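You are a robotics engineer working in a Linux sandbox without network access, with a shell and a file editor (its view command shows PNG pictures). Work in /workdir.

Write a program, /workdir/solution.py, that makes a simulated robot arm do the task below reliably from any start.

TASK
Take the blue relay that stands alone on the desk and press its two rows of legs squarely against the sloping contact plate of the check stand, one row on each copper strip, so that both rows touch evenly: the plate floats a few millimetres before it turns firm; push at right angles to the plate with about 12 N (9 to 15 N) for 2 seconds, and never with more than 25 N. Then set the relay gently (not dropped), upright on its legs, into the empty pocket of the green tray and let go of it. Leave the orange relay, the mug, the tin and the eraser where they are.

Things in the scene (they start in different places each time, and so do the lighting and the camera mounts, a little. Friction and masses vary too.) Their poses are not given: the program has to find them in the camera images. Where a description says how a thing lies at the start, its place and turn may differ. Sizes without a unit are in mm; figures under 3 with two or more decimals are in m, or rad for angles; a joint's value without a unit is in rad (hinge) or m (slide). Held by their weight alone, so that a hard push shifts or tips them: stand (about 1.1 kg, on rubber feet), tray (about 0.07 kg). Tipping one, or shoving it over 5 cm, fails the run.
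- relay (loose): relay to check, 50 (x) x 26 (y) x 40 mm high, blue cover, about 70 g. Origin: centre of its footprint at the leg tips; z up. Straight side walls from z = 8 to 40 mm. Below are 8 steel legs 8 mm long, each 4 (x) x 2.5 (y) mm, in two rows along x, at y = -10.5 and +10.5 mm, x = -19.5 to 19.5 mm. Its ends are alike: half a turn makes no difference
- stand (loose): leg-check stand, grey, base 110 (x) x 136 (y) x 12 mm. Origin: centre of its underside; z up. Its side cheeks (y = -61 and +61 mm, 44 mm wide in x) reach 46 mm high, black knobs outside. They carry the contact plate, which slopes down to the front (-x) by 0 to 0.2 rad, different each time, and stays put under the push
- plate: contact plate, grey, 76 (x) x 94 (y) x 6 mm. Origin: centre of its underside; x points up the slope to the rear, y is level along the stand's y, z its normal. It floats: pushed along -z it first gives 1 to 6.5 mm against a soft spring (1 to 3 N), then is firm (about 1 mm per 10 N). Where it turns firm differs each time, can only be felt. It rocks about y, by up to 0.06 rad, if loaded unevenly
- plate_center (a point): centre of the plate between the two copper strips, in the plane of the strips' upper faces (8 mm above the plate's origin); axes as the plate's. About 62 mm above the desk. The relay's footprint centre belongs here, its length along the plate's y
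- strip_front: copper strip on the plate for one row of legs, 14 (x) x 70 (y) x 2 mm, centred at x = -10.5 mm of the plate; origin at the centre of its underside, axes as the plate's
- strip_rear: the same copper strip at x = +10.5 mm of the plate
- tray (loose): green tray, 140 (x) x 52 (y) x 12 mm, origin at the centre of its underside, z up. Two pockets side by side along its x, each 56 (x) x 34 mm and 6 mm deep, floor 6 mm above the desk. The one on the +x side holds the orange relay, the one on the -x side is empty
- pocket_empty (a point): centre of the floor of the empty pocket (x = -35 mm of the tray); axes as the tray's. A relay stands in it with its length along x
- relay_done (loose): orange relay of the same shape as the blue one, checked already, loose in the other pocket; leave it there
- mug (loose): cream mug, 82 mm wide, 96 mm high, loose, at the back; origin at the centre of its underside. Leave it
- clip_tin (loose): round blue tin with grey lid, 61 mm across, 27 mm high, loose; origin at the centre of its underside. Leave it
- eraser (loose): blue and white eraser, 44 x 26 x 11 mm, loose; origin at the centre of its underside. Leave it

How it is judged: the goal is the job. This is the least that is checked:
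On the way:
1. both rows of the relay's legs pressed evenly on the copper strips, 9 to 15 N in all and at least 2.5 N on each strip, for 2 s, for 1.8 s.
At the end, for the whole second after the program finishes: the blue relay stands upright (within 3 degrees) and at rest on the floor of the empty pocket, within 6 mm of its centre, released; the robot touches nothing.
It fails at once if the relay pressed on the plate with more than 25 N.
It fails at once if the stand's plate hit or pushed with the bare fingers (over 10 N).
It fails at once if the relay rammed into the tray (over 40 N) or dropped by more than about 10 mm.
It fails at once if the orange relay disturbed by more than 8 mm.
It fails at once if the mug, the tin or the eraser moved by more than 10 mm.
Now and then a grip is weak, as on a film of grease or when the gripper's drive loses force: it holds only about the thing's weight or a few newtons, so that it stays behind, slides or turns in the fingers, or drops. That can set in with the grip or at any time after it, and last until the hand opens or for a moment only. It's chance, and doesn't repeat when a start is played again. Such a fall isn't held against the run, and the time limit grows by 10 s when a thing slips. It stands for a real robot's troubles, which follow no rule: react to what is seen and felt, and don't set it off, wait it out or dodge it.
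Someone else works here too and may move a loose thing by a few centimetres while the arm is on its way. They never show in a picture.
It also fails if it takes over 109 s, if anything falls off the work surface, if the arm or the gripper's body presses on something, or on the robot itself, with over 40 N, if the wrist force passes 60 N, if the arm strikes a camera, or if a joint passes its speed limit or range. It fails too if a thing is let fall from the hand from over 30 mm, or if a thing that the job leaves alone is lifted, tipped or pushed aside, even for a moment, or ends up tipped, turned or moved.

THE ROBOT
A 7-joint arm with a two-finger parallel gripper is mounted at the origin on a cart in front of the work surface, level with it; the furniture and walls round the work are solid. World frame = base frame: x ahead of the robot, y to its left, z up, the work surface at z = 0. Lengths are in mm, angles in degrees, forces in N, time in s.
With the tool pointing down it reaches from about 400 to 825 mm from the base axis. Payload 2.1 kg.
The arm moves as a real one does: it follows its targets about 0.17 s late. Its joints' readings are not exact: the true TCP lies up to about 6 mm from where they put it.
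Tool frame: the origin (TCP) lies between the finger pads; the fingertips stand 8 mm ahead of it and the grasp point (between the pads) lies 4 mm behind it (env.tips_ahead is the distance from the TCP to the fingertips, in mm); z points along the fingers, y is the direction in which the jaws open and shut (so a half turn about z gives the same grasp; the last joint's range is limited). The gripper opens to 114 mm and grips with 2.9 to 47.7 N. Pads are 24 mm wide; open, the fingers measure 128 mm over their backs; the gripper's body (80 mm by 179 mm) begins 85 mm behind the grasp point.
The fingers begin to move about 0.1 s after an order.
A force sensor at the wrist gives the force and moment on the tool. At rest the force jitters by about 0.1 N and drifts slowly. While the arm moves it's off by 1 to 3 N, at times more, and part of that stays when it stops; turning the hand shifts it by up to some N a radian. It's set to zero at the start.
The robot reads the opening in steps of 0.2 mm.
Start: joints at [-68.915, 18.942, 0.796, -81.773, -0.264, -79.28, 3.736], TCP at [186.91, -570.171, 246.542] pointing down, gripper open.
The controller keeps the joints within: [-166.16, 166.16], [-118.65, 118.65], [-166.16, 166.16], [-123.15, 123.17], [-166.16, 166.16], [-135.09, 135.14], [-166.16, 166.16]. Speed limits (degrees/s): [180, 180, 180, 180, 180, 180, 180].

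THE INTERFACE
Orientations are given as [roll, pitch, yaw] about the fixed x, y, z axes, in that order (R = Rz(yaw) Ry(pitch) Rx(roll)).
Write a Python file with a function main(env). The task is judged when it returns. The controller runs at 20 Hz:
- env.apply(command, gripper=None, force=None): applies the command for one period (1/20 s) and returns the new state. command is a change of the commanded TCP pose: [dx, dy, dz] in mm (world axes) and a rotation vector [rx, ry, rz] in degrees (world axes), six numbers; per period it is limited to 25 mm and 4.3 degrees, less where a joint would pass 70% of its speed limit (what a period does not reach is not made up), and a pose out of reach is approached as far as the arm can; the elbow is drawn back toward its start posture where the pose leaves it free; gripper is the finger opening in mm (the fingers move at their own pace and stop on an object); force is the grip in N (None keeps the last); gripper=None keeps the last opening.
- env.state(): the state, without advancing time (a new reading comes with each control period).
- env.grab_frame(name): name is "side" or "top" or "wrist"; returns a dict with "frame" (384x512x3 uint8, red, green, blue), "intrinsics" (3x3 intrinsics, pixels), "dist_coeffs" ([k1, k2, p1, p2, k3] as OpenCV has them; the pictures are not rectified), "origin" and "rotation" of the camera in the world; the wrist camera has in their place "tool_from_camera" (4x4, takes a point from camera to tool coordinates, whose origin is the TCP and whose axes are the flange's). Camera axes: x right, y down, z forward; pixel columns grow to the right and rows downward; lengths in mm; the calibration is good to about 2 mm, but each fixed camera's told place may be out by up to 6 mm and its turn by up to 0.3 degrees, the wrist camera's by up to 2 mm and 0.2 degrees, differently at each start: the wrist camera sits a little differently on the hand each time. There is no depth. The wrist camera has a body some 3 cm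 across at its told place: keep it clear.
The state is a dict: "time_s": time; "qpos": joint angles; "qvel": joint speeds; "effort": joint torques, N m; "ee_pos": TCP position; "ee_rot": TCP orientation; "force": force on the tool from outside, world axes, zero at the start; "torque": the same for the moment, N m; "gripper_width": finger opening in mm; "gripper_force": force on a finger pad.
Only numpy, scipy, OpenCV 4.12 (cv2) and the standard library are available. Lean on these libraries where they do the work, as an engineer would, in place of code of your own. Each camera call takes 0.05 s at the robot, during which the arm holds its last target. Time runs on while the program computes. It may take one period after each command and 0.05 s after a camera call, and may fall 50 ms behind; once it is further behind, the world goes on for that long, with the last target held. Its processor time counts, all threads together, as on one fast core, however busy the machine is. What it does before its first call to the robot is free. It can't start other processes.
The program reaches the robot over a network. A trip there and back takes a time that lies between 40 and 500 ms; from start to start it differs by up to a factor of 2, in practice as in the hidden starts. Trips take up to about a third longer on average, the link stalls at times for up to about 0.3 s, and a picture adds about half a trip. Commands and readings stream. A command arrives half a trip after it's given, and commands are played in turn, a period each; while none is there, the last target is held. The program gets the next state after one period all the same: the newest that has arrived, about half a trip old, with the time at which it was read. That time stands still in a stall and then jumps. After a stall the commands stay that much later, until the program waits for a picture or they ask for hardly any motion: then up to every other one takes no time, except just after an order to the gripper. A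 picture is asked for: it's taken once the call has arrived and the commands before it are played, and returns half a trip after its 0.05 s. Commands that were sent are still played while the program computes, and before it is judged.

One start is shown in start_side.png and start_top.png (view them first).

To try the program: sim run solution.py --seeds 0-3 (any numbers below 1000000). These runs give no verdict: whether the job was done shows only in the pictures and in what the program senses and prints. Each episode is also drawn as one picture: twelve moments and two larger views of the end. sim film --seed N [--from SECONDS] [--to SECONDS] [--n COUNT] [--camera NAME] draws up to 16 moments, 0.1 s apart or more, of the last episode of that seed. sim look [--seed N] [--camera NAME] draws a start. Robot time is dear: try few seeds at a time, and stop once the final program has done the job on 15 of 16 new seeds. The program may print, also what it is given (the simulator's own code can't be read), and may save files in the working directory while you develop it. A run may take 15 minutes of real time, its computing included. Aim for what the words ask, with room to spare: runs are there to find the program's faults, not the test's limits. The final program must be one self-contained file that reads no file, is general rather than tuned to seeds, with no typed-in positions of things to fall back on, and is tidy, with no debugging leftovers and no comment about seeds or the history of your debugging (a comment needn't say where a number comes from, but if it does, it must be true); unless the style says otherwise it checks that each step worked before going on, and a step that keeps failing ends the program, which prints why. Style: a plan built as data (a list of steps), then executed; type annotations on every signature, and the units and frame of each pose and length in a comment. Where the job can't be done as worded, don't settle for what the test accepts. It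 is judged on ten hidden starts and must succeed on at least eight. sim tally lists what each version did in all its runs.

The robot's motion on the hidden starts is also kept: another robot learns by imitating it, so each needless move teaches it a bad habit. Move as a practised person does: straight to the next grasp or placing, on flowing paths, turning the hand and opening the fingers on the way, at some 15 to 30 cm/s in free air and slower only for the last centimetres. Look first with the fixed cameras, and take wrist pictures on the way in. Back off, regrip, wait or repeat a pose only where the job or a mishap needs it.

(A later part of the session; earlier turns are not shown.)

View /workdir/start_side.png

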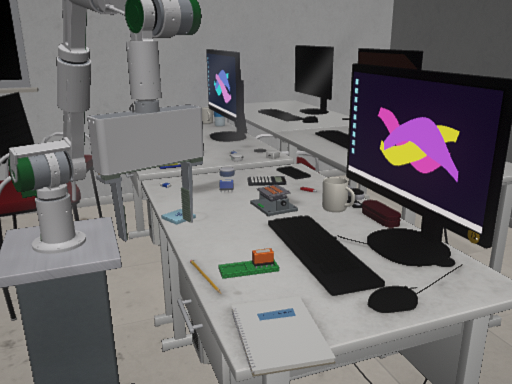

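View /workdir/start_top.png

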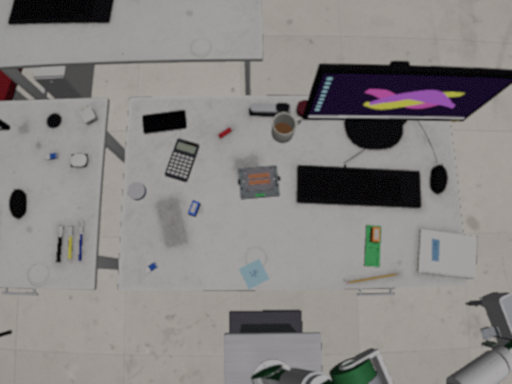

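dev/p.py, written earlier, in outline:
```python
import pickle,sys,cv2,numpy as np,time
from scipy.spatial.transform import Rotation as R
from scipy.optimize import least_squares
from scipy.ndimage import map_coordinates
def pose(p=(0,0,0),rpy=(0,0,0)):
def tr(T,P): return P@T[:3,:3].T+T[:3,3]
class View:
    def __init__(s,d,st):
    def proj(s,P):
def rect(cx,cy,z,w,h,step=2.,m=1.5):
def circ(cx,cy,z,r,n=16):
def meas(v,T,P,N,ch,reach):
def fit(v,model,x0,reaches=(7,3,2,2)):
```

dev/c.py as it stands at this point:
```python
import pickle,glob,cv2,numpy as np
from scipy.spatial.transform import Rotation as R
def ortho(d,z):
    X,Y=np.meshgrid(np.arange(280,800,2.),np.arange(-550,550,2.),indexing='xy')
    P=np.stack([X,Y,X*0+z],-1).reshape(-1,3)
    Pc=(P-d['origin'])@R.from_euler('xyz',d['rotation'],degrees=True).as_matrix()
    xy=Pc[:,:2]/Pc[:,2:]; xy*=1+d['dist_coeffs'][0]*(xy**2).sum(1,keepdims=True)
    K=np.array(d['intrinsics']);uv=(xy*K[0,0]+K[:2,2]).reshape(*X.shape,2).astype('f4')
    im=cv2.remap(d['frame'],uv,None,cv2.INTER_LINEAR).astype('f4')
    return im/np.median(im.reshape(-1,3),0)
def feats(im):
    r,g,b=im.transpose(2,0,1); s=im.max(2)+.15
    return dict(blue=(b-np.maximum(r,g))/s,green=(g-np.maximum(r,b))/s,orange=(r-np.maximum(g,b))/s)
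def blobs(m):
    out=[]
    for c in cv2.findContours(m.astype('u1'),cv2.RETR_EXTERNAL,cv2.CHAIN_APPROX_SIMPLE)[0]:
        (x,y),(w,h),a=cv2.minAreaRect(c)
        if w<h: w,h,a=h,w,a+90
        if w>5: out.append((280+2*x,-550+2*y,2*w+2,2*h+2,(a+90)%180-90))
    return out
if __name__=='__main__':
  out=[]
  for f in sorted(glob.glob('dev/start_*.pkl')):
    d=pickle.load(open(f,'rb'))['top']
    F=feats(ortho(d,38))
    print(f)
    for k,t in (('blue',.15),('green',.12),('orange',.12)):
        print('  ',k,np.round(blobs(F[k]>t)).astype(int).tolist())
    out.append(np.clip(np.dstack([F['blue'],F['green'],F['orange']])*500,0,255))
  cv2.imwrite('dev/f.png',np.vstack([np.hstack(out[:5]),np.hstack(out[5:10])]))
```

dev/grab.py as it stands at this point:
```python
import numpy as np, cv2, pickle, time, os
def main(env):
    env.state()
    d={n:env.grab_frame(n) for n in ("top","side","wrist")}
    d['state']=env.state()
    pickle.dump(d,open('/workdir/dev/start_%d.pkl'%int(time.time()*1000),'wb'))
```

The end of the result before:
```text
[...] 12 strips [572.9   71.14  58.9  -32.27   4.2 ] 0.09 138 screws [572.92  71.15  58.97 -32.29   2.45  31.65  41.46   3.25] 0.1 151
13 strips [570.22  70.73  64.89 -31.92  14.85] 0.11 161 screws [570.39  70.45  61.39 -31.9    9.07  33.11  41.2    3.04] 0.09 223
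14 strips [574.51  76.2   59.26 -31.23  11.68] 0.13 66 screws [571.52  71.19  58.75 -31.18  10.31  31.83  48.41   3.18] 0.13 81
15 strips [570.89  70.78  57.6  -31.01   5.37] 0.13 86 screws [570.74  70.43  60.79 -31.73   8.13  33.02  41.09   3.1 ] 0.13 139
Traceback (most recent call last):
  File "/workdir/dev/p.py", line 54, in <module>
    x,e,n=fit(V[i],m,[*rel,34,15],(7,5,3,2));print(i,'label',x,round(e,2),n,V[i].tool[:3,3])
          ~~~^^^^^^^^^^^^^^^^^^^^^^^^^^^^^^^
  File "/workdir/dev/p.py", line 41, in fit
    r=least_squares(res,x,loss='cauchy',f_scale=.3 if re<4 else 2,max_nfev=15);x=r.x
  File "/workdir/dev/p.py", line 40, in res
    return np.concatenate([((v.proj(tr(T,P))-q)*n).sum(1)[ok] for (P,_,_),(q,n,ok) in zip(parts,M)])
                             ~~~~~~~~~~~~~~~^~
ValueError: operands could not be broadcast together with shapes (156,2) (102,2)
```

```bash
cd /workdir; cat > dev/p2.py <<'E'
from p import *
for f,st,rel in (('dev/ex_3419_743.pkl',(570.2,70,-32),(480,343,-90)),('dev/ex_3416_636.pkl',(655.5,37.2,29),(570,189,45))):
    log,pics=pickle.load(open(f,'rb'));V=[View(p[1],p[3]) for p in pics[1:]]
    print(f)
    for i in range(8,16):
        # brute-force init
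        v=V[i];G=np.stack(np.meshgrid(np.r_[-17:-3,4:18],np.arange(-34,35,2.),0),-1).reshape(-1,3);best=max(((map_coordinates(v.ch['orange']>20,v.proj(tr(pose((st[0]+a,st[1]+b,61),(0,0,st[2])),G)).T[::-1],order=0).sum(),a,b) for a in range(-30,31,2) for b in range(-30,31,2)))
        m1=lambda x:(pose(x[:3],(0,-x[4],x[3])),[rect(s*10.5,0,0,14,70)+('orange',) for s in(-1,1)])
        x,e,n=fit(V[i],m1,[st[0]+best[1],st[1]+best[2],62,st[2],6],(5,3,2));print(i,'strips',x,round(e,2),n,end=' ')
        m2=lambda x:(m1(x)[0],m1(x)[1]+[circ(a*33,b*41,-1.7,3)+('dark',) for a in(-1,1) for b in(-1,1)])
        x,e,n=fit(V[i],m2,np.r_[x[:4],7],(3,2,2));print('screws',x,round(e,2),n)
    for i in (1,3,5):
        P,N=rect(0,0,0,34,15,1,1)
        v=V[i];G=np.stack(np.meshgrid(np.r_[-25:26],np.r_[-13:14],40),-1).reshape(-1,3);w=np.where((abs(G[:,0])<17)&(abs(G[:,1])<7.5),-1,1)
        best=max((((map_coordinates(v.ch['blue']>30,v.proj(tr(pose((rel[0]+a,rel[1]+b,0),(0,0,rel[2])),G)).T[::-1],order=0)*w).sum(),a,b) for a in range(-14,15,2) for b in range(-14,15,2)))
        m=lambda x:(pose((x[0],x[1],0),(0,0,x[2])),[(P*[x[3]/34,x[4]/15,1]+[0,0,40],N,'light')])
        x,e,n=fit(V[i],m,[rel[0]+best[1],rel[1]+best[2],rel[2],34,15],(4,3,2));print(i,'label',x,round(e,2),n,V[i].tool[:3,3])
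        P,N=rect(0,0,0,50,26,1,2)
        m=lambda x:(pose((x[0],x[1],0),(0,0,x[2])),[(P*[x[3]/50,x[4]/26,1]+[0,0,40],N,'blue')])
        x,e,n=fit(V[i],m,[*x[:3],50,26],(4,3,2));print(i,'top  ',x,round(e,2),n)
E
python dev/p2.py
```

```text
dev/ex_3419_743.pkl
8 strips [572.48  65.04  62.1  -33.02  10.13] 0.06 150 screws [572.48  65.05  62.2  -33.01   9.39] 0.07 182
9 strips [570.07  70.07  60.77 -31.99   7.05] 0.05 155 screws [570.07  70.17  61.4  -32.     7.91] 0.06 187
10 strips [567.77  64.03  61.53 -31.96  10.13] 0.06 176 screws [567.75  64.05  61.85 -31.99   9.46] 0.08 240
11 strips [570.21  70.03  61.77 -31.96   8.89] 0.06 176 screws [570.17  70.05  62.07 -31.93   9.19] 0.07 240
12 strips [567.85  63.25  59.28 -32.25   7.14] 0.08 170 screws [567.78  63.4   60.77 -32.2    9.68] 0.09 228
13 strips [570.22  70.73  64.89 -31.92  14.86] 0.11 161 screws [570.33  70.43  61.99 -31.91   9.36] 0.1 224
14 strips [564.99  60.58  59.15 -31.39  11.47] 0.17 82 screws [564.78  60.06  60.14 -31.92  11.16] 0.17 111
15 strips [556.91  48.38  62.11 -31.74  11.88] 0.13 61 screws [557.88  49.47  59.14 -31.34   9.27] 0.17 80
1 label [476.19 340.03 -90.92  34.3   14.07] 0.07 102 [478.57 342.17 104.46]
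1 top   [476.   339.58 -91.21  47.7   24.99] 0.05 156
3 label [475.66 339.82 -91.25  34.26  14.09] 0.04 102 [477.25 341.17  31.4 ]
3 top   [475.35 339.13 -91.09  47.71  25.06] 0.07 156
5 label [477.61 340.78 -90.23  34.48  14.13] 0.03 102 [478.69 342.26  32.46]
5 top   [477.71 340.06 -90.28  47.77  24.22] 0.14 156
dev/ex_3416_636.pkl
8 strips [577.27 162.72  89.9   24.91 -15.73] 0.26 36 screws [600.63 114.84 105.05  24.75 -27.7 ] 0.27 23
9 strips [658.4   25.02  62.33  28.74   2.32] 0.06 141 screws [658.39  25.02  62.19  28.72   4.17] 0.08 173
10 strips [662.64  20.83  61.2   28.86   4.82] 0.07 176 screws [662.6   20.85  61.46  28.83   4.56] 0.09 240
11 strips [659.28  25.36  61.75  28.79   6.62] 0.09 176 screws [659.3   25.36  61.8   28.78   4.4 ] 0.11 240
12 strips [662.06  21.35  60.76  28.7    4.88] 0.07 176 screws [662.05  21.36  60.86  28.68   4.55] 0.08 240
13 strips [659.43  25.54  61.81  28.74   3.68] 0.07 176 screws [659.41  25.53  61.95  28.77   4.19] 0.09 240
14 strips [588.05 152.02  66.95  28.29   5.7 ] nan 0 screws [590.46 123.42 103.3   45.64 -19.67] 0.26 14
15 strips [668.81   9.09  61.16  28.67   4.95] 0.07 85 screws [668.82   9.03  61.29  28.66   5.46] 0.09 94
1 label [574.39 178.19  41.61  34.35  14.03] 0.06 102 [568.48 188.03 104.55]
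1 top   [574.86 178.55  41.72  47.73  24.94] 0.05 156
3 label [574.42 177.97  41.61  34.31  14.05] 0.04 102 [566.75 187.53  31.46]
3 top   [574.99 178.42  41.73  47.94  24.91] 0.04 156
5 label [565.65 186.48  44.95  34.33  14.11] 0.04 102 [568.72 188.16  32.56]
5 top   [565.65 187.5   45.01  48.04  22.66] 0.06 134
numpy/_core/fromnumeric.py:3860: RuntimeWarning: Mean of empty slice.
  return _methods._mean(a, axis=axis, dtype=dtype,
numpy/_core/_methods.py:144: RuntimeWarning: invalid value encountered in scalar divide
  ret = ret.dtype.type(ret / rcount)
```

```bash
cd /workdir; cat > solution.py <<'E'
"""Check the blue relay on the stand's contact plate, then put it in the tray.

Units: mm, degrees, N, s. A pose is a 4x4 matrix that takes points from a thing's own frame to
the world (= robot base) frame, unless its comment names another frame. The things' own frames
are those of the task description.
"""
from __future__ import annotations

from dataclasses import dataclass, field
from itertools import product
from typing import Any, Callable, NamedTuple, Sequence

import cv2
import numpy as np
from scipy.ndimage import map_coordinates
from scipy.optimize import least_squares
from scipy.spatial.transform import Rotation

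Array = np.ndarray

# The things: mm, each in its own frame.
RELAY_SIZE = (50.0, 26.0, 40.0)
COVER_BOTTOM = 12.0             # z at which the blue cover meets the black base
LABEL_SIZE = (34.0, 14.0)       # white label in the middle of the relay's top
STRIP_SIZE = (14.0, 70.0)       # the plate's frame here has its origin at plate_center
STRIP_X = 10.5
SCREW_XY = (33.0, 41.0)         # dark screw heads in the plate's corners
SCREW_Z = -1.7
SCREW_RADIUS = 3.0
PLATE_HEIGHT = 62.0             # plate_center above the desk
PLATE_FLOAT = 6.5               # most that the plate gives before it is firm
MAX_SLOPE = 11.5                # degrees
TRAY_SIZE = (140.0, 52.0, 12.0)
POCKET = (-35.0, 0.0, 6.0)      # centre of the empty pocket's floor

# The robot.
PERIOD = 0.05                   # s
TRAVEL_SPEED = 280.0            # mm/s
NEAR_SPEED = 130.0              # mm/s
TURN_SPEED = 75.0               # degrees/s
WRIST_RANGE = 152.0             # degrees by which the hand's yaw may differ from the arm's bearing
SWING_RADIUS = 470.0            # mm from the base axis, kept on long moves
REACH = (410.0, 815.0)          # mm from the base axis
GRIP_FORCE = 40.0               # N
GRIP_HEIGHT = 24.0              # mm, TCP above the relay's leg tips
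JAW_CLEARANCE = 26.0            # mm, opening beyond the width to be gripped
BUMP_FORCE = 10.0               # N

# The job.
PRESS_FORCE = 12.0              # N
PRESS_TIME = 2.3                # s
MAX_TRIES = 4

UP = np.array([0.0, 0.0, 1.0])


class Trouble(Exception):
    """A step did not work."""


class Dropped(Trouble):
    """The relay is not in the hand, or not where it should stand."""


class Slipped(Trouble):
    """The relay rests on something, and the fingers do not hold it properly."""


# ---------------------------------------------------------------- geometry

def pose(xyz: Sequence[float] = (0, 0, 0), rpy: Sequence[float] = (0, 0, 0)) -> Array:
    """Pose from a position (mm) and roll, pitch, yaw (degrees)."""
    matrix = np.eye(4)
    matrix[:3, :3] = Rotation.from_euler("xyz", rpy, degrees=True).as_matrix()
    matrix[:3, 3] = xyz
    return matrix


def transform(matrix: Array, points: Array) -> Array:
    """Points (..., 3; mm) taken from a pose's own frame to its parent frame."""
    return points @ matrix[:3, :3].T + matrix[:3, 3]


def shifted(matrix: Array, offset: Array) -> Array:
    """The pose moved by an offset (mm, parent frame)."""
    return pose(offset) @ matrix


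def yaw_of(matrix: Array) -> float:
    """Heading of the pose's x axis, degrees."""
    return float(np.degrees(np.arctan2(matrix[1, 0], matrix[0, 0])))


def wrap(angle: float, period: float = 360.0) -> float:
    """The equivalent angle nearest to zero, degrees."""
    return (angle + period / 2) % period - period / 2


def turn_between(start: Array, goal: Array) -> Array:
    """Rotation vector (degrees, parent axes) from one pose to another."""
    return Rotation.from_matrix(goal[:3, :3] @ start[:3, :3].T).as_rotvec(degrees=True)


def gap(first: Array, second: Array) -> float:
    """Distance between two poses' origins, mm."""
    return float(np.linalg.norm(first[:3, 3] - second[:3, 3]))


def box_corners(low: Sequence[float], high: Sequence[float]) -> Array:
    """The eight corners (mm) of an axis-aligned box."""
    return np.array(list(product(*zip(low, high))), float)


HALF_TURN = pose(rpy=(0, 0, 180))
GRASP = pose((0, 0, GRIP_HEIGHT), (180, 0, 0))      # the tool in the relay's frame
ON_PLATE = pose(rpy=(0, 0, 90))                     # the relay in the plate's frame


# ---------------------------------------------------------------- pictures

class View:
    """A picture, its colour channels and the pose of the camera that took it."""

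    def __init__(self, shot: dict[str, Any], tool: Array) -> None:
        """tool: pose of the TCP when the picture was taken."""
        self.tool = tool
        if "tool_from_camera" in shot:
            self.camera = tool @ np.asarray(shot["tool_from_camera"])
        else:
            self.camera = pose(shot["origin"], shot["rotation"])
        self.from_world = np.linalg.inv(self.camera)
        self.intrinsics = np.asarray(shot["intrinsics"], float)
        self.distortion = np.asarray(shot["dist_coeffs"], float)
        # Colours are relative to the desk's, which fills most of any picture.
        frame = shot["frame"].astype(np.float32)
        sample = frame[::6, ::6].reshape(-1, 3)
        brightness = sample.sum(1)
        low, high = np.percentile(brightness, (55, 85))
        desk = np.median(sample[(brightness >= low) & (brightness <= high)], axis=0)
        red, green, blue = cv2.split(frame / desk)
        self.channels = {
            "light": (red + green) / 2,
            "dark": 1 - (red + green + blue) / 3,
            "blue": blue - cv2.max(red, green),
            "green": green - cv2.max(red, blue),
            "orange": red - cv2.max(green, blue),
        }
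        self.value = cv2.max(cv2.max(red, green), blue)
        self.clear = np.ones(frame.shape[:2], np.uint8)     # 0 where the hand hides the scene

    def project(self, points: Array) -> Array:
        """Pixels (..., 2) of world points (..., 3; mm); the lenses distort radially."""
        local = transform(self.from_world, points)
        plane = local[..., :2] / local[..., 2:]
        r2 = (plane ** 2).sum(-1, keepdims=True)
        k1, k2, _, _, k3 = self.distortion
        plane = plane * (1 + r2 * (k1 + r2 * (k2 + r2 * k3)))
        return plane * np.diag(self.intrinsics)[:2] + self.intrinsics[:2, 2]

    def hide(self, corners: Array) -> None:
        """Mark what lies behind a convex body (corners: mm, world) as hidden."""
        hull = cv2.convexHull(np.rint(self.project(corners)).astype(np.int32))
        cv2.fillConvexPoly(self.clear, hull, 0)

    def hide_fingers(self, opening: float) -> None:
        """Mark the fingers (opening in mm) and the gripper's body as hidden."""
        for side in (-1, 1):        # corners in mm, tool frame
            inner = side * (opening / 2 - 1)
            self.hide(transform(self.tool, box_corners((-15, inner, -85), (15, inner + side * 12, 10))))
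        body_edge = self.project(transform(self.tool, np.array([42.0, 0.0, -87.0])))
        self.clear[int(body_edge[1]):] = 0

    def mask(self, colour: str) -> Array:
        """1 where the picture shows the colour, whatever the shade, else 0."""
        return (self.channels[colour] > 0.15 * (self.value + 0.15)).astype(np.uint8)

    def overhead(self, image: Array, low: Array, high: Array, z: float) -> Array:
        """The image laid on the level plane z between two xy corners (mm, world).

        Columns run along x and rows along y, CELL mm apart.
        """
        x, y = np.meshgrid(np.arange(low[0], high[0], CELL), np.arange(low[1], high[1], CELL))
        pixels = self.project(np.stack([x, y, np.full_like(x, z)], -1)).astype(np.float32)
        return cv2.remap(image.astype(np.float32), pixels, None, cv2.INTER_LINEAR)


CELL = 2.0                                                  # mm
WORKSPACE = (np.array([280.0, -560.0]), np.array([820.0, 560.0]))      # xy corners, mm, world


class Blob(NamedTuple):
    """The smallest rectangle round a patch of colour: mm and degrees, world frame."""
    centre: Array
    length: float
    width: float
    yaw: float


def find_blobs(view: View, colour: str, z: float) -> list[Blob]:
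    """The patches of a colour in the workspace, taken to lie at the height z (mm)."""
    patches = view.overhead(view.mask(colour), *WORKSPACE, z) > 0.5
    contours, _ = cv2.findContours(patches.astype(np.uint8), cv2.RETR_EXTERNAL,
                                   cv2.CHAIN_APPROX_SIMPLE)
    blobs = []
    for contour in contours:
        centre, (length, width), yaw = cv2.minAreaRect(contour)
        if length < width:
            length, width, yaw = width, length, yaw + 90
        if width >= 3:
            blobs.append(Blob(WORKSPACE[0] + CELL * np.array(centre),
                              CELL * (length + 1), CELL * (width + 1), yaw))
    return blobs


def best_sized(blobs: list[Blob], size: Sequence[float], name: str) -> Blob:
    """The blob that is closest to a length and width (mm)."""
    misfit = [abs(blob.length - size[0]) + abs(blob.width - size[1]) for blob in blobs]
    if not blobs or min(misfit) > 0.25 * (size[0] + size[1]):
        raise Trouble(f"the {name} is not to be seen")
    return blobs[int(np.argmin(misfit))]


def facing(yaw: float, direction: Array) -> float:
    """yaw or its opposite (degrees), whichever points more along an xy direction."""
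    heading = np.degrees(np.arctan2(direction[1], direction[0]))
    return float(heading + wrap(yaw - heading, 180))


def survey_relay(view: View) -> Array:
    """Rough pose of the upright relay, from the top camera."""
    blob = best_sized(find_blobs(view, "blue", RELAY_SIZE[2] - 3), (51, 28), "blue relay")
    return pose((*blob.centre, 0), (0, 0, blob.yaw))


def survey_plate(view: View) -> Array:
    """Rough pose of plate_center, from the top camera; the green lamp marks the front."""
    joined = find_blobs(view, "orange", PLATE_HEIGHT)
    strips = [blob for blob in joined if 60 < blob.length < 84 and blob.width < 45]
    lamps = [blob for blob in find_blobs(view, "green", 12.0) if blob.length < 50]
    for lamp in lamps:
        near = [blob for blob in strips if np.linalg.norm(blob.centre - lamp.centre) < 75]
        if sum(blob.width for blob in near) > 24:
            centre = np.mean([blob.centre for blob in near], axis=0)
            yaw = np.mean([facing(blob.yaw + 90, centre - lamp.centre) for blob in near])
            return pose((*centre, PLATE_HEIGHT), (0, -MAX_SLOPE / 2, yaw))
    raise Trouble("the stand is not to be seen")


def survey_tray(view: View) -> Array:
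    """Rough pose of the tray, from the top camera; the orange relay marks its +x end."""
    tray = best_sized(find_blobs(view, "green", TRAY_SIZE[2]), TRAY_SIZE[:2], "tray")
    near = [blob for blob in find_blobs(view, "orange", RELAY_SIZE[2])
            if np.linalg.norm(blob.centre - tray.centre) < 60]
    orange = best_sized(near, (51, 28), "orange relay")
    return pose((*tray.centre, 0), (0, 0, facing(tray.yaw, orange.centre - tray.centre)))


Patch = tuple[float, float, float, float]       # centre x, centre y, size x, size y: mm, own frame


def match_pattern(view: View, guess: Array, z: float, colour: str, filled: list[Patch],
                  blank: list[Patch], turn: float = 30.0) -> Array:
    """Pose near the guess at which a flat pattern of a colour (at height z, mm, world) fits best.

    The search covers 70 mm and `turn` degrees either way; hidden parts count for nothing.
    """
    search = 70.0
    radius = int(max(np.hypot(abs(x) + w / 2, abs(y) + h / 2) for x, y, w, h in filled) / CELL) + 3
    half = search + radius * CELL
    evidence = (2.0 * view.mask(colour) - 1) * view.clear
    scene = view.overhead(evidence, guess[:2, 3] - half, guess[:2, 3] + half + CELL / 2, z)
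    gx, gy = np.meshgrid(*[np.arange(-radius, radius + 1) * CELL] * 2)
    best = (-np.inf, (0, 0), 0.0)
    for yaw in yaw_of(guess) + np.arange(-turn, turn + 1, 5.0):
        cos, sin = np.cos(np.radians(yaw)), np.sin(np.radians(yaw))
        u, v = cos * gx + sin * gy, cos * gy - sin * gx
        template = np.zeros(gx.shape, np.float32)
        for patches, margin, value in ((filled, 4, -1), (filled, 0, 1), (blank, 0, -1)):
            for x, y, w, h in patches:
                template[(abs(u - x) <= w / 2 + margin) & (abs(v - y) <= h / 2 + margin)] = value
        _, score, _, place = cv2.minMaxLoc(cv2.matchTemplate(scene, template, cv2.TM_CCORR))
        best = max(best, (score, place, yaw))
    _, place, yaw = best
    offset = np.array(place) * CELL - search
    turned = pose(guess[:3, 3] + (*offset, 0), (0, 0, yaw - yaw_of(guess)))
    return turned @ shifted(guess, -guess[:3, 3])


class Edges(NamedTuple):
    """Points (mm) on a thing's edges, in its frame, across which a colour channel falls."""
    points: Array
    tangents: Array
    outward: Array
    channel: str


def line_edge(start: Sequence[float], end: Sequence[float], outward: Sequence[float],
              channel: str) -> Edges:
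    """A straight edge between two points (mm), without its very ends."""
    run = np.subtract(end, start, dtype=float)
    length = np.linalg.norm(run)
    along = np.linspace(1.5, length - 1.5, int(np.clip(length / 1.5, 10, 24)))[:, None]
    ones = np.ones_like(along)
    return Edges(start + along * run / length, ones * run / length, ones * outward, channel)


def rectangle_edges(x: float, z: float, size: Sequence[float], channel: str) -> list[Edges]:
    """The outline of a level rectangle (size in mm) centred at (x, 0, z)."""
    a, b = size[0] / 2, size[1] / 2
    return [edge for s in (-1, 1) for edge in (
        line_edge((x + s * a, -b, z), (x + s * a, b, z), (s, 0, 0), channel),
        line_edge((x - a, s * b, z), (x + a, s * b, z), (0, s, 0), channel))]


def circle_edge(centre: Sequence[float], radius: float, channel: str) -> Edges:
    """The outline of a level disc (mm)."""
    angles = np.linspace(0, 2 * np.pi, 20, endpoint=False)
    outward = np.column_stack([np.cos(angles), np.sin(angles), 0 * angles])
    return Edges(centre + radius * outward, np.cross(UP, outward), outward, channel)


def silhouette_edges(low: Sequence[float], high: Sequence[float], eye: Array,
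                     channel: str) -> list[Edges]:
    """The outline of a box between two corners as seen from `eye` (mm, the box's frame)."""
    bounds, axes, edges = np.array([low, high], float), np.eye(3), []
    for along, i, j in product(range(3), (0, 1), (0, 1)):
        a, b = (along + 1) % 3, (along + 2) % 3
        normal_a, normal_b = (2 * i - 1) * axes[a], (2 * j - 1) * axes[b]
        corner = bounds[i, a] * axes[a] + bounds[j, b] * axes[b]
        if (normal_a @ (eye - corner) > 0) != (normal_b @ (eye - corner) > 0):
            start, end = (corner + limit * axes[along] for limit in bounds[:, along])
            edges.append(line_edge(start, end, normal_a + normal_b, channel))
    return edges


def find_edges(view: View, where: Array, edges: Edges, reach: float) -> tuple[Array, Array, Array]:
    """Look for the edges of a thing at the pose `where`, up to `reach` pixels off.

    Returns the model points (mm) that were found, their pixels and the edges' normals there.
    """
    pixels, ahead, outside = (view.project(transform(where, edges.points + 0.3 * step))
                              for step in (0, edges.tangents, edges.outward))
    normals = (ahead - pixels)[:, ::-1] * (1, -1)
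    normals *= np.sign(((outside - pixels) * normals).sum(1, keepdims=True) + 1e-12)
    normals /= np.linalg.norm(normals, axis=1, keepdims=True)
    offsets = np.arange(-reach - 1, reach + 1.01, 0.25)
    rows_columns = (pixels[:, None] + offsets[:, None] * normals[:, None]).T[::-1]
    profile = map_coordinates(view.channels[edges.channel], rows_columns, order=1).T
    clear = map_coordinates(view.clear, rows_columns, order=0).all(0)
    fall, offsets = profile[:, :-8] - profile[:, 8:], offsets[4:-4]
    peak, height = fall.argmax(1), fall.max(1, keepdims=True)
    weights = np.clip(fall - 0.4 * height, 0, None) * (abs(offsets - offsets[peak, None]) < 1.6)
    shift = weights @ offsets / (weights.sum(1) + 1e-9)
    found = clear & (height[:, 0] > 0.04) & (peak > 0) & (peak < len(offsets) - 1)
    return edges.points[found], (pixels + shift[:, None] * normals)[found], normals[found]


def fit_edges(view: View, model: list[Edges], place: Callable[[Array], Array],
              start: Sequence[float], spread: Sequence[float], need: float,
              name: str) -> tuple[Array, Array]:
    """Fit the parameters of a thing's pose, place(parameters), to its edges in the picture.

    spread: how far each parameter is expected to lie from its start (mm or degrees).
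    need: the share of the model that has to be found. Returns the pose and the parameters.
    """
    parameters = np.array(start, float)
    for reach in (4.0, 3.0, 2.0, 1.5):
        where = place(parameters)
        found = [find_edges(view, where, edges, reach) for edges in model]
        points, pixels, normals = (np.concatenate(part) for part in zip(*found))

        def residuals(values: Array) -> Array:
            across = ((view.project(transform(place(values), points)) - pixels) * normals).sum(1)
            return np.concatenate([across, 0.3 * (values - start) / spread])

        result = least_squares(residuals, parameters, loss="soft_l1" if reach > 2 else "cauchy",
                               f_scale=0.3, max_nfev=8, ftol=1e-4)
        parameters = result.x
    share = np.sum(abs(result.fun[:len(points)]) < 0.7) / sum(len(e.points) for e in model)
    print("   fit", name, np.round(parameters, 2), round(share, 2))  # DEV
    if share < need:
        raise Trouble(f"the {name} is not recognised in the wrist picture")
    return place(parameters), parameters


def level_pose(values: Array) -> Array:
    """Pose from x, y, z (mm) and yaw (degrees)."""
    return pose(values[:3], (0, 0, values[3]))


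def relay_model(view: View, where: Array) -> list[Edges]:
    """The label's outline, and the cover's lower edge on the end that faces the camera."""
    a, b = RELAY_SIZE[0] / 2, RELAY_SIZE[1] / 2
    model = rectangle_edges(0, RELAY_SIZE[2], LABEL_SIZE, "light")
    eye_x = transform(np.linalg.inv(where), view.camera[:3, 3])[0]     # mm, relay frame
    if abs(eye_x) > a + 15:
        x = np.sign(eye_x) * a
        model.append(line_edge((x, -b, COVER_BOTTOM), (x, b, COVER_BOTTOM), (0, 0, -1), "blue"))
    return model


def locate_relay(view: View, guess: Array) -> Array:
    """Pose of the relay that stands near the guess and leans as the guess does."""
    rough = match_pattern(view, guess, guess[2, 3] + RELAY_SIZE[2], "blue",
                          [(0, 0, *RELAY_SIZE[:2])], [(0, 0, *LABEL_SIZE)], turn=45.0)
    return fit_edges(view, relay_model(view, rough), lambda v: rough @ level_pose(v),
                     (0, 0, 0, 0), (5, 5, 3, 8), 0.7, "relay")[0]


def locate_held_relay(view: View, guess: Array) -> Array:
    """Pose of the relay between the fingers; both it and the guess are in the tool frame."""
    def place(values: Array) -> Array:
        """values: x, y, z (mm) and the turn about the jaws' axis (degrees), tool frame."""
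        return view.tool @ pose(values[:3], (0, values[3], 0)) @ guess

    model = relay_model(view, view.tool @ guess)
    where, _ = fit_edges(view, model, place, (0, 0, 0, 0), (5, 2, 5, 5), 0.8, "held relay")
    return np.linalg.inv(view.tool) @ where


def plate_pose(values: Array) -> Array:
    """Pose from x, y, z (mm), yaw and slope (degrees)."""
    return pose(values[:3], (0, -values[4], values[3]))


def plate_values(plate: Array) -> Array:
    """The inverse of plate_pose."""
    return np.array([*plate[:3, 3], yaw_of(plate), np.degrees(np.arcsin(plate[2, 0]))])


PLATE_MODEL = (
    [edge for side in (-1, 1) for edge in rectangle_edges(side * STRIP_X, 0, STRIP_SIZE, "orange")]
    + [circle_edge((a * SCREW_XY[0], b * SCREW_XY[1], SCREW_Z), SCREW_RADIUS, "dark")
       for a, b in product((-1, 1), repeat=2)])


def locate_plate(view: View, guess: Array) -> Array:
    """Pose of plate_center, with the plate's slope."""
    rough = match_pattern(view, guess, PLATE_HEIGHT, "orange",
                          [(side * STRIP_X, 0, *STRIP_SIZE) for side in (-1, 1)], [])
    return fit_edges(view, PLATE_MODEL, plate_pose, plate_values(rough), (5, 5, 4, 8, 6),
                     0.45, "plate")[0]


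def locate_tray(view: View, guess: Array) -> Array:
    """Pose of the tray."""
    length, width, height = TRAY_SIZE
    rough = match_pattern(view, guess, height, "green", [(0, 0, length, width)],
                          [(-POCKET[0], 0, *RELAY_SIZE[:2])])
    eye = transform(np.linalg.inv(rough), view.camera[:3, 3])           # mm, tray frame
    model = silhouette_edges((-length / 2, -width / 2, 0), (length / 2, width / 2, height),
                             eye, "green")
    return fit_edges(view, model, level_pose, (*rough[:3, 3], yaw_of(rough)), (5, 5, 2, 8),
                     0.3, "tray")[0]


# ---------------------------------------------------------------- the arm

class Arm:
    """Smooth, watched motions of the TCP."""

    def __init__(self, env: Any) -> None:
        self.env = env
        self.state = env.state()
        self.target = self.tool             # the commanded pose of the TCP
        self.holding = 0.0                  # width of what the fingers should be holding, mm

    @property
    def tool(self) -> Array:
        """The measured pose of the TCP."""
        return pose(self.state["ee_pos"], self.state["ee_rot"])

    @property
    def force(self) -> Array:
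        """Force on the tool, N, world axes."""
        return np.asarray(self.state["force"])

    def step(self, goal: Array, opening: float | None = None) -> None:
        """Command a TCP pose, and perhaps a finger opening (mm), for one period."""
        change = np.concatenate([goal[:3, 3] - self.target[:3, 3], turn_between(self.target, goal)])
        self.state = self.env.apply(change, gripper=opening, force=GRIP_FORCE)
        self.target = goal
        if self.holding and self.state["gripper_width"] < self.holding - 6:
            self.holding = 0.0
            raise Dropped("the relay has left the fingers")

    def rest(self, periods: int) -> Array:
        """Hold the target; returns the mean force (N, world) of the last readings."""
        forces = []
        for _ in range(periods):
            self.step(self.target)
            forces.append(self.force)
        return np.mean(forces[-3:], axis=0)

    def move(self, goal: Array, via: Sequence[Array] = (), speed: float = TRAVEL_SPEED,
             opening: float | None = None, guarded: bool = False) -> None:
        """Go to a TCP pose along the Bezier curve with the control points `via` (mm, world).

        speed in mm/s, opening in mm. A guarded move backs off if it meets something.
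        """
        start, turn = self.target, turn_between(self.target, goal)
        curve = np.array([start[:3, 3], *via, goal[:3, 3]])[:, None].repeat(100, 1)
        blend = np.linspace(0, 1, 100)[:, None]
        while len(curve) > 1:
            curve = (1 - blend) * curve[:-1] + blend * curve[1:]
        path = curve[0]
        distance = np.concatenate([[0], np.cumsum(np.linalg.norm(np.diff(path, axis=0), axis=1))])
        cruise = max(distance[-1] / speed, 1.2 * np.linalg.norm(turn) / TURN_SPEED, 0.2)   # s
        ramp = min(cruise, 0.55)                                                           # s
        times = np.arange(PERIOD / 2, cruise + ramp, PERIOD)
        pace = np.sin(np.pi / 2 * np.clip(np.minimum(times, cruise + ramp - times) / ramp, 0, 1)) ** 2
        free_force = self.force
        for share in np.cumsum(pace) / pace.sum():
            turned = share - 0.2 * np.sin(2 * np.pi * share) / (2 * np.pi)
            waypoint = np.eye(4)
            waypoint[:3, :3] = (Rotation.from_rotvec(turned * turn, degrees=True).as_matrix()
                                @ start[:3, :3])
            waypoint[:3, 3] = [np.interp(share * distance[-1], distance, axis) for axis in path.T]
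            self.step(waypoint, opening)
            if guarded and (self.force - free_force)[2] > BUMP_FORCE:
                self.move(start, speed=NEAR_SPEED)
                raise Trouble("the hand met something on its way down")

    def travel(self, goal: Array, height: float, opening: float | None = None) -> None:
        """Arch over to a TCP pose, toward the TCP height `height` (mm) and round the base."""
        start, end = self.target[:3, 3], goal[:3, 3]
        via = []
        for share in (1 / 3, 2 / 3):
            point = start + share * (end - start)
            least = min(SWING_RADIUS, np.hypot(*start[:2]), np.hypot(*end[:2]))
            point[:2] *= max(1.0, least / np.hypot(*point[:2]))
            point[2] = max(point[2], height)
            via.append(point)
        if start[2] < height - 15:          # leave along the fingers' own line
            via.insert(0, start - self.target[:3, 2] * (height - start[2]))
        self.move(goal, via, opening=opening)

    def look(self) -> View:
        """Let the arm catch up with its target and take a wrist picture."""
        self.rest(5)
        shot = self.env.grab_frame("wrist")
        self.state = self.env.state()
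        # Commands are relative, so the reckoned target is corrected by the arm's readings.
        error = self.tool[:3, 3] - self.target[:3, 3]
        trust = 1.0 if np.linalg.norm(error) > 3 else 0.3
        print("   look", round(self.state["time_s"], 2), error.round(2), turn_between(self.target, self.tool).round(2), self.state["qpos"].round())  # DEV
        self.target = pose(self.target[:3, 3] + trust * error, self.state["ee_rot"])
        return View(shot, self.tool)

    def close(self, width: float) -> None:
        """Grip something of the given width (mm)."""
        self.step(self.target, width - 12)
        for _ in range(24):
            self.step(self.target)
            if self.state["gripper_force"] > 0.7 * GRIP_FORCE:
                break
        if abs(self.state["gripper_width"] - width) > 3:
            raise Dropped("the fingers did not close on the relay")
        if self.state["gripper_force"] < 0.5 * GRIP_FORCE:
            raise Slipped("the grip is weak")
        self.holding = width

    def open(self, opening: float) -> None:
        """Let go, to an opening in mm."""
        self.holding = 0.0
        width = self.state["gripper_width"]
        self.step(self.target, opening)
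        for _ in range(30):
            if self.state["gripper_width"] > min(width + 2, opening - 1):
                return
            self.step(self.target)
        raise Trouble("the fingers do not open")


def wrist_allows(tool: Array) -> bool:
    """Whether the last joint's range allows a TCP pose."""
    bearing = np.degrees(np.arctan2(tool[1, 3], tool[0, 3]))
    return abs(wrap(yaw_of(tool) - bearing)) < WRIST_RANGE


def effort(tools: Sequence[Array]) -> float:
    """Roughly the time (s) to visit TCP poses in turn; huge if the wrist can't take one."""
    total = 0.0
    for start, goal in zip(tools, tools[1:]):
        going = gap(start, goal) / TRAVEL_SPEED
        turning = abs(wrap(yaw_of(goal)) - wrap(yaw_of(start))) / TURN_SPEED
        total += max(going, turning) + 0.2 * turning + (0 if wrist_allows(goal) else 100)
    return total


# ---------------------------------------------------------------- the steps

@dataclass
class Job:
    """The arm and what is known of the scene: poses in the world frame, except `held`."""
    arm: Arm
    relay: Array = field(default_factory=pose)          # while it stands on something
    plate: Array = field(default_factory=pose)          # plate_center
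    tray: Array = field(default_factory=pose)
    held: Array = field(default_factory=lambda: np.linalg.inv(GRASP))   # relay, tool frame
    on_plate: Array = field(default_factory=lambda: ON_PLATE)           # relay, plate frame
    in_tray: Array = field(default_factory=lambda: pose(POCKET))        # relay, tray frame
    free_force: Array = field(default_factory=lambda: np.zeros(3))      # N, before a contact

    def tool_for(self, relay: Array) -> Array:
        """The TCP pose that puts the held relay at a pose."""
        return relay @ np.linalg.inv(self.held)


def relay_viewpoint(relay: Array) -> Array:
    """TCP pose above the relay, the fingertips well clear of its top."""
    return relay @ pose((0, 0, 55)) @ GRASP


def plate_viewpoint(relay: Array) -> Array:
    """TCP pose from which the camera sees the plate past the held relay, given its goal pose."""
    return pose(relay[:3, 3], (0, 0, yaw_of(relay))) @ pose((-50, 0, 36)) @ GRASP


def tray_viewpoint(relay: Array) -> Array:
    """TCP pose over the relay's goal pose, with its legs higher than the orange relay."""
    return relay @ pose((-10, 0, 56)) @ GRASP


def survey(job: Job) -> None:
    """Find the things with the top camera and choose the hand's turns for the whole job."""
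    view = View(job.arm.env.grab_frame("top"), job.arm.tool)
    relay, job.plate, job.tray = survey_relay(view), survey_plate(view), survey_tray(view)
    choices = product(*[(goal, goal @ HALF_TURN) for goal in (relay, ON_PLATE, pose(POCKET))])
    job.relay, job.on_plate, job.in_tray = min(choices, key=lambda c: effort([
        job.arm.target, relay_viewpoint(c[0]), plate_viewpoint(job.plate @ c[1]),
        job.plate @ c[1] @ GRASP, tray_viewpoint(job.tray @ c[2])]))


def sight_relay(job: Job) -> None:
    """Go above the relay, opening the fingers to suit it, and measure where it stands."""
    job.arm.travel(relay_viewpoint(job.relay), 140, opening=RELAY_SIZE[1] + JAW_CLEARANCE)
    view = job.arm.look()
    view.hide_fingers(job.arm.state["gripper_width"])
    job.relay = locate_relay(view, job.relay)


def descend(arm: Arm, goal: Array) -> None:
    """Go down to a TCP pose, making good any sideways offset first."""
    above = goal[:3, 3] - goal[:3, 2] * ((goal[:3, 3] - arm.target[:3, 3]) @ goal[:3, 2])
    arm.move(goal, [above, (above + goal[:3, 3]) / 2], NEAR_SPEED, guarded=True)


def grasp(job: Job) -> None:
    """Take the relay by its long sides."""
    descend(job.arm, job.relay @ GRASP)
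    job.arm.close(RELAY_SIZE[1])
    job.held = np.linalg.inv(GRASP)


def look_past_relay(job: Job) -> View:
    """Take a wrist picture, measure how the relay sits in the hand and mask out both."""
    view = job.arm.look()
    job.held = locate_held_relay(view, job.held)
    view.hide_fingers(job.arm.state["gripper_width"])
    view.hide(transform(view.tool @ job.held, box_corners((-26, -14, 2), (26, 14, 41))))
    return view


def carry_to_stand(job: Job) -> None:
    """Bring the relay to just short of the plate and measure the plate's place and slope."""
    job.arm.travel(plate_viewpoint(job.plate @ job.on_plate), 125)
    job.plate = locate_plate(look_past_relay(job), job.plate)


def line_up(job: Job) -> None:
    """Hold the relay square to the plate just above the strips."""
    goal = job.tool_for(job.plate @ pose((0, 0, 7)) @ job.on_plate)
    job.arm.move(goal, [goal[:3, 3] + 25 * job.plate[:3, 2]], NEAR_SPEED, guarded=True)
    view = look_past_relay(job)
    locate_plate(view, job.plate)


def press(job: Job) -> None:
    """Push the relay along the plate's normal and hold the force."""
    arm, normal = job.arm, job.plate[:3, 2]
    zero = arm.rest(3)
    touch = job.tool_for(job.plate @ job.on_plate)
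    arm.move(shifted(touch, 1.5 * normal), speed=25)
    depth, held = -1.5, 0
    for _ in range(300):
        force = (arm.force - zero) @ normal
        depth += PERIOD * np.clip(0.25 * (PRESS_FORCE - force) * (1 if force < 4 else 0.4), -3, 3)
        arm.step(shifted(touch, -depth * normal))
        print("P", round(arm.state["time_s"], 2), round(depth, 2), round((touch[:3, 3] - arm.tool[:3, 3]) @ normal, 2), ((arm.force - zero) @ job.plate[:3, :3]).round(1), (arm.state["torque"] @ job.plate[:3, :3] * 1000).round(), round(arm.state["gripper_force"]))  # DEV
        held = held + 1 if 10 < force < 14 else 0
        if held > PRESS_TIME / PERIOD:
            return
        if depth > 14:
            raise Slipped("the plate does not turn firm")
    raise Trouble("the force does not settle")


def carry_to_tray(job: Job) -> None:
    """Bring the relay over the empty pocket and measure where the tray stands."""
    job.arm.travel(tray_viewpoint(job.tray @ job.in_tray), 135)
    job.tray = locate_tray(look_past_relay(job), job.tray)


def set_down(job: Job) -> None:
    """Lower the relay until it is felt to stand on the pocket's floor."""
    arm = job.arm
    touch = job.tool_for(job.tray @ job.in_tray)
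    descend(arm, shifted(touch, 4 * UP))
    zero = arm.rest(8)
    for height in np.arange(4, -6, -0.2):
        arm.step(shifted(touch, height * UP))
        print("S", round(arm.state["time_s"], 2), round(height, 2), round(arm.tool[2, 3] - touch[2, 3], 2), (arm.force - zero).round(1))  # DEV
        if (arm.force - zero)[2] > 2.5:
            for _ in range(10):  # DEV
                arm.step(arm.target); print("S", round(arm.state["time_s"], 2), round(arm.tool[2, 3] - touch[2, 3], 2), (arm.force - zero).round(1))  # DEV
            return
    raise Trouble("the pocket's floor is not felt")


def let_go(job: Job) -> None:
    """Open the fingers, rise, and see that the relay stands in the pocket."""
    arm = job.arm
    arm.open(RELAY_SIZE[1] + 20)
    arm.move(shifted(arm.target, 60 * UP), speed=NEAR_SPEED)
    view = arm.look()
    view.hide_fingers(arm.state["gripper_width"])
    goal = job.tray @ job.in_tray
    job.relay = locate_relay(view, goal)
    print("   placed", (np.linalg.inv(goal) @ job.relay)[:3, 3].round(1))


class Step(NamedTuple):
    """One entry of the plan."""
    name: str
    run: Callable[[Job], None]


PLAN = [Step(f.__name__, f) for f in (survey, sight_relay, grasp, carry_to_stand, line_up, press, carry_to_tray, set_down, let_go)]


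def main(env: Any) -> None:
    """Execute the plan."""
    job = Job(Arm(env))
    for step in PLAN:
        print(step.name, job.arm.state["time_s"])
        step.run(job)
E
cat > dev/mk.sh <<'E'
#!/bin/bash
# dev build: solution + recorder (+ optional extra file)
cd /workdir
sed 's/^def main(env/def real_main(env/' solution.py > dev/run.py
cat dev/rec.py >> dev/run.py
cat >> dev/run.py <<'X'

def main(env):
    env=Rec(env)
    try: real_main(env)
    finally: env.save('r')
X
[ -n "$1" ] && cat "$1" >> dev/run.py
exit 0
E
chmod +x dev/mk.sh
cat > dev/t1.py <<'E'
import sys;sys.path.insert(0,'/workdir')
from solution import *
import pickle,glob,time
np.set_printoptions(precision=2,suppress=True,linewidth=200)
for f in sorted(glob.glob('dev/start_*.pkl')):
    d=pickle.load(open(f,'rb'));t=time.time();v=View(d['top'],np.eye(4))
    print(*[plate_values(g(v)) for g in(survey_relay,survey_plate,survey_tray)],time.time()-t)
for f in('dev/ex_3419_743.pkl','dev/ex_3416_636.pkl'):
    log,pics=pickle.load(open(f,'rb'));V=[View(p[1],pose(p[3]['ee_pos'],p[3]['ee_rot'])) for p in pics]
    r,p,tr=[g(V[0]) for g in(survey_relay,survey_plate,survey_tray)];W=V[2::2]
    for i in(0,1): t=time.time();W[i].hide_fingers(70);print(plate_values(locate_relay(W[i],r)),time.time()-t)
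    h=np.linalg.inv(W[2].tool)@locate_relay(W[2],shifted(W[2].tool@np.linalg.inv(GRASP),[0,0,-8]))
    h=pose((h[0,3],0,h[2,3]),(180,0,0))
    for i in range(3,11):
        t=time.time();v=W[i];h2=locate_held_relay(v,h);v.hide_fingers(25.5);v.hide(transform(v.tool @ h2, box_corners((-26, -14, 2), (26, 14, 41))))
        try:
            if 3<i<8: locate_plate(v,p)
            if i>7: locate_tray(v,tr)
        except Trouble as e: print(e)
        print(i,time.time()-t)
cv2.imwrite('dev/a.png',np.hstack([pics[22][1]['frame']*(.5+.5*W[10].clear[...,None]),pics[2][1]['frame']*(.5+.5*W[0].clear[...,None])])[...,::-1]*1.5)
E
python dev/t1.py
```

View /workdir/dev/a.png

```text
[570. 188.   0.  45.   0.] [655.34  37.    62.    29.87   5.75] [ 459.44 -309.88    0.    -32.62   -0.  ] 0.060645103454589844
[482. 344.   0.  90.   0.] [576.22  73.74  62.   -31.36   5.75] [ 438.47 -317.51    0.     29.9     0.  ] 0.05055594444274902
[445.8  267.6    0.    63.43   0.  ] [633.21  48.72  62.    -2.72   5.75] [ 471.54 -205.09    0.     10.78    0.  ] 0.053284645080566406
[ 404.86 -226.19    0.     99.46    0.  ] [614.17 123.95  62.     7.95   5.75] [386.   364.     0.   -26.57  -0.  ] 0.05566668510437012
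[542.08 223.87   0.   122.47   0.  ] [668.    90.5   62.    -0.     5.75] [ 449.7 -283.4    0.    34.9    0. ] 0.05576372146606445
[581.04 287.81   0.   101.31   0.  ] [632.26 156.89  62.   -25.79   5.75] [ 434.54 -308.34    0.      3.01    0.  ] 0.05005288124084473
[ 430.62 -314.54    0.     28.07    0.  ] [663.91  47.85  62.   -31.04   5.75] [526.46 210.95   0.   -26.05  -0.  ] 0.04673051834106445
[ 512. -206.    0.   90.    0.] [591.84  48.85  62.   -23.64   5.75] [535.36 238.15   0.    -1.85  -0.  ] 0.04728412628173828
[ 441. -218.    0.   90.    0.] [476.92 222.19  62.    39.95   5.75] [439.03 377.74   0.    -2.12  -0.  ] 0.04973244667053223
[ 390. -297.    0.  180.    0.] [554.14  79.36  62.    21.59   5.75] [494.88 324.64   0.    -4.9   -0.  ] 0.04849529266357422
   fit relay [-0.   -0.04  1.54 -1.01] 0.47
Traceback (most recent call last):
  File "/workdir/dev/t1.py", line 11, in <module>
    for i in(0,1): t=time.time();W[i].hide_fingers(70);print(plate_values(locate_relay(W[i],r)),time.time()-t)
                                                                          ~~~~~~~~~~~~^^^^^^^^
  File "/workdir/solution.py", line 406, in locate_relay
    return fit_edges(view, relay_model(view, rough), lambda v: rough @ level_pose(v),
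           ~~~~~~~~~^^^^^^^^^^^^^^^^^^^^^^^^^^^^^^^^^^^^^^^^^^^^^^^^^^^^^^^^^^^^^^^^^
  File "/workdir/solution.py", line 382, in fit_edges
    raise Trouble(f"the {name} is not recognised in the wrist picture")
solution.Trouble: the relay is not recognised in the wrist picture
```

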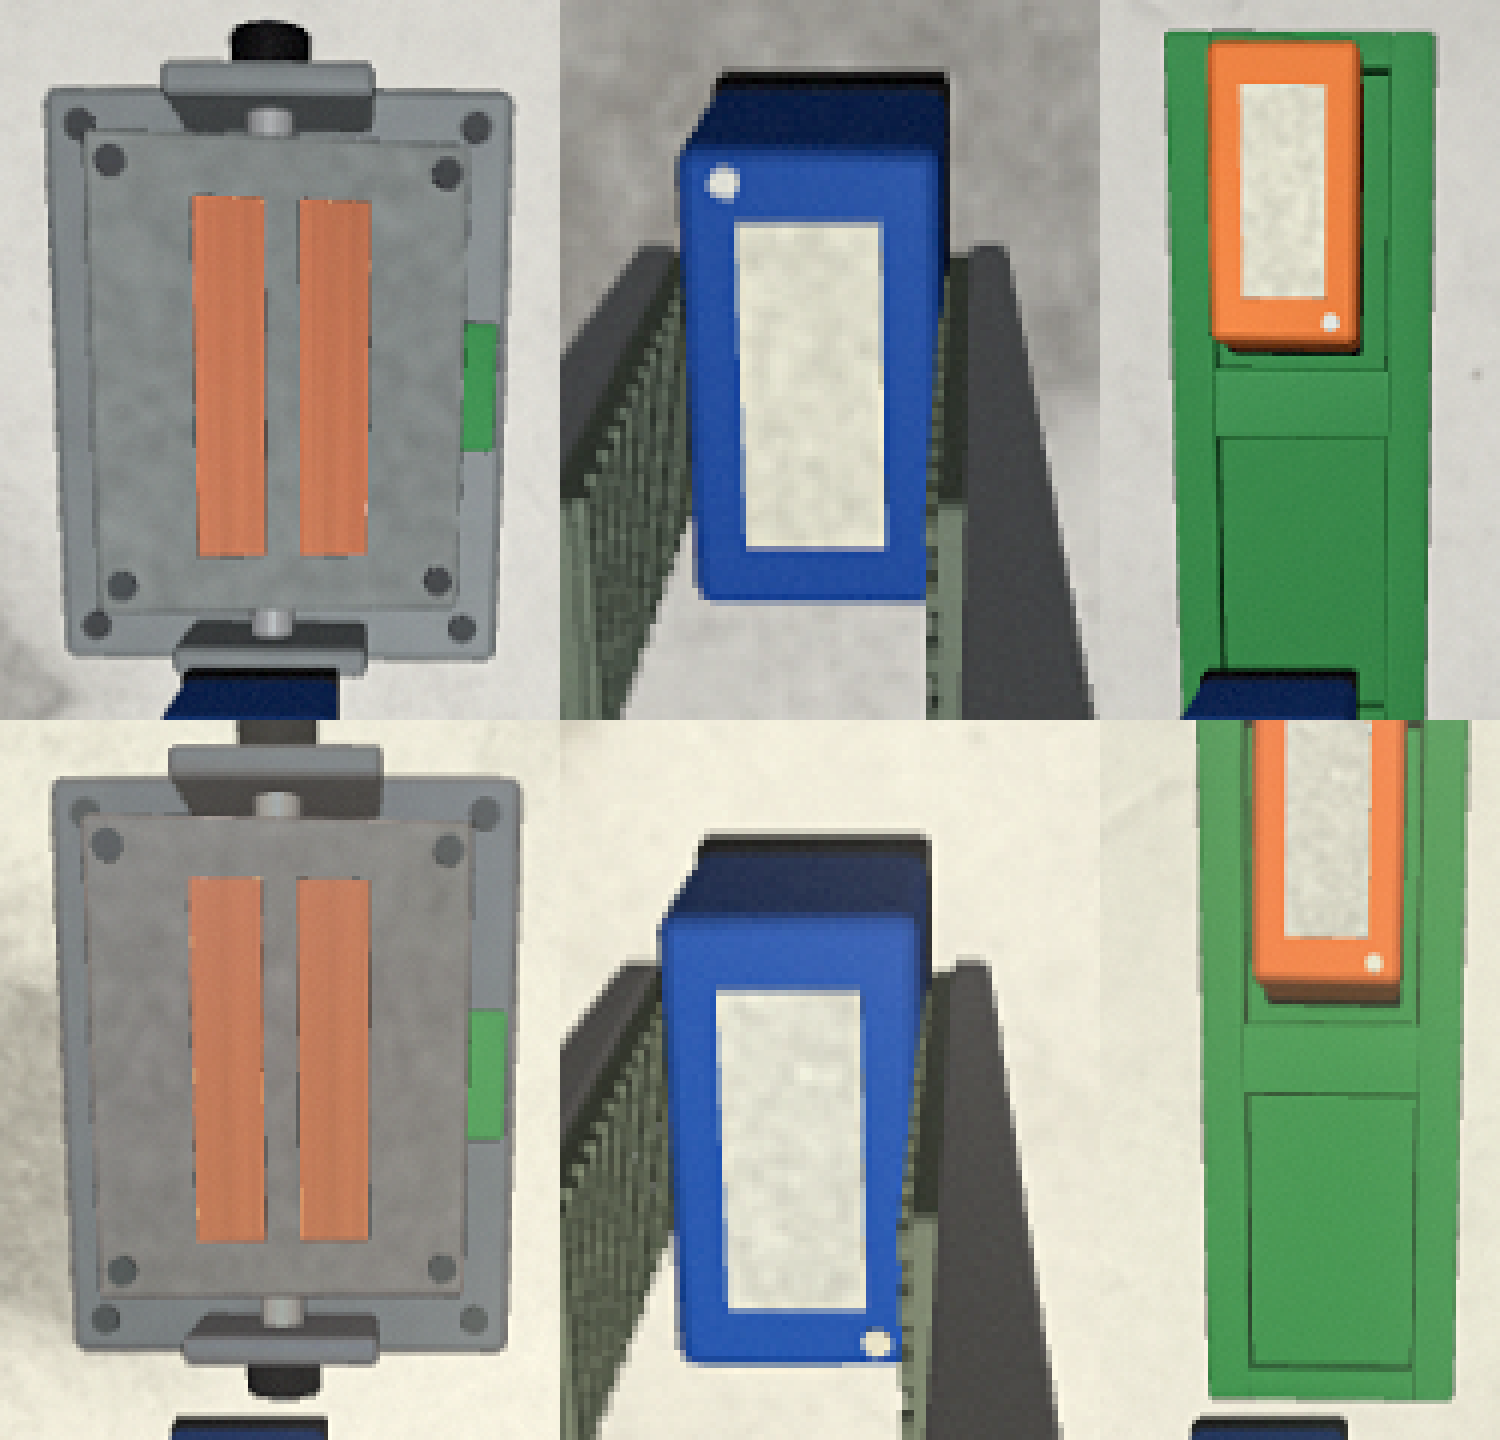

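```bash
cd /workdir; sed -i 's/np.array(\[42.0, 0.0, -87.0\])/np.array([10.0, 0.0, -87.0])/' solution.py; python dev/t1.py | tail -n +11
```

View /workdir/dev/a.png

```text
   fit relay [ 2.99 -0.33 -2.16 -0.92] 0.9
[476.33 340.99  -2.16  89.08   0.  ] 0.014732599258422852
   fit relay [ 1.29  0.08 -2.41 -1.04] 0.88
[475.92 341.29  -2.41  88.96   0.  ] 0.014364004135131836
   fit relay [-4.07  1.14 -2.81 -0.18] 0.88
   fit held relay [ 1.35  1.05 -2.17 -2.79] 1.0
3 0.010633468627929688
   fit held relay [ 1.18  0.98 -1.55 -2.72] 1.0
   fit plate [570.08  70.19  61.56 -32.     7.92] 0.72
4 0.02769017219543457
   fit held relay [ 1.36  1.05 -2.2  -2.8 ] 1.0
   fit plate [570.16  70.07  62.15 -31.93   9.22] 1.0
5 0.028163433074951172
   fit held relay [ 2.98  1.39 -5.46  0.66] 0.94
   fit plate [570.33  70.41  61.92 -31.9    8.7 ] 0.81
6 0.03032517433166504
   fit held relay [ 2.96  1.39 -5.42  0.61] 0.95
   fit plate [570.6   70.27  61.92 -31.9    9.19] 0.48
7 0.028325557708740234
   fit held relay [ 2.59  1.17 -4.71  0.25] 0.99
   fit tray [ 434.1  -321.36   -2.5    29.06] 0.62
8 0.03263735771179199
   fit held relay [ 2.55  1.14 -4.63  0.18] 1.0
   fit tray [ 434.58 -321.86   -1.67   29.1 ] 0.77
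9 0.03402280807495117
   fit held relay [ 2.6   1.15 -4.75  0.27] 0.99
   fit tray [ 434.29 -321.78   -2.04   29.03] 0.57
10 0.031612396240234375
   fit relay [-4.08 -0.35 -3.74  1.62] 0.88
[573.1  177.11  -3.74  41.62   0.  ] 0.017485857009887695
   fit relay [-1.83 -0.31 -3.43  1.68] 0.88
[572.79 176.59  -3.43  41.68   0.  ] 0.01438450813293457
   fit relay [-4.08 -0.38 -4.01  4.7 ] 0.88
   fit held relay [ 1.39 -1.14 -1.55 -3.  ] 1.0
3 0.00963282585144043
   fit held relay [ 1.51 -1.01 -1.71 -3.14] 1.0
   fit plate [658.36  25.04  62.24  28.73   4.4 ] 0.68
4 0.02584981918334961
   fit held relay [ 1.51 -1.01 -1.72 -3.12] 1.0
   fit plate [659.26  25.36  62.07  28.79   4.6 ] 1.0
5 0.027191877365112305
   fit held relay [ 1.55 -0.99 -1.8  -3.07] 1.0
   fit plate [659.41  25.52  62.06  28.77   4.25] 1.0
6 0.02697014808654785
   fit held relay [ 3.41 -0.56 -5.85  0.54] 0.95
   fit plate [659.7   25.63  61.83  28.7    4.17] 0.56
7 0.027614593505859375
   fit held relay [ 3.48 -0.62 -6.16  0.67] 0.94
   fit tray [ 461.41 -321.38   -2.4   -33.32] 0.72
8 0.034061431884765625
   fit held relay [ 1.54 -1.08 -1.95 -3.09] 1.0
   fit tray [ 461.3  -321.99   -1.94  -33.35] 0.85
9 0.03210735321044922
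   fit held relay [ 3.47 -0.62 -6.14  0.65] 1.0
   fit tray [ 461.51 -321.81   -2.31  -33.34] 0.69
10 0.033384084701538086
[ WARN:0@1.569] global loadsave.cpp:1063 imwrite_ Unsupported depth image for selected encoder is fallbacked to CV_8U.
```

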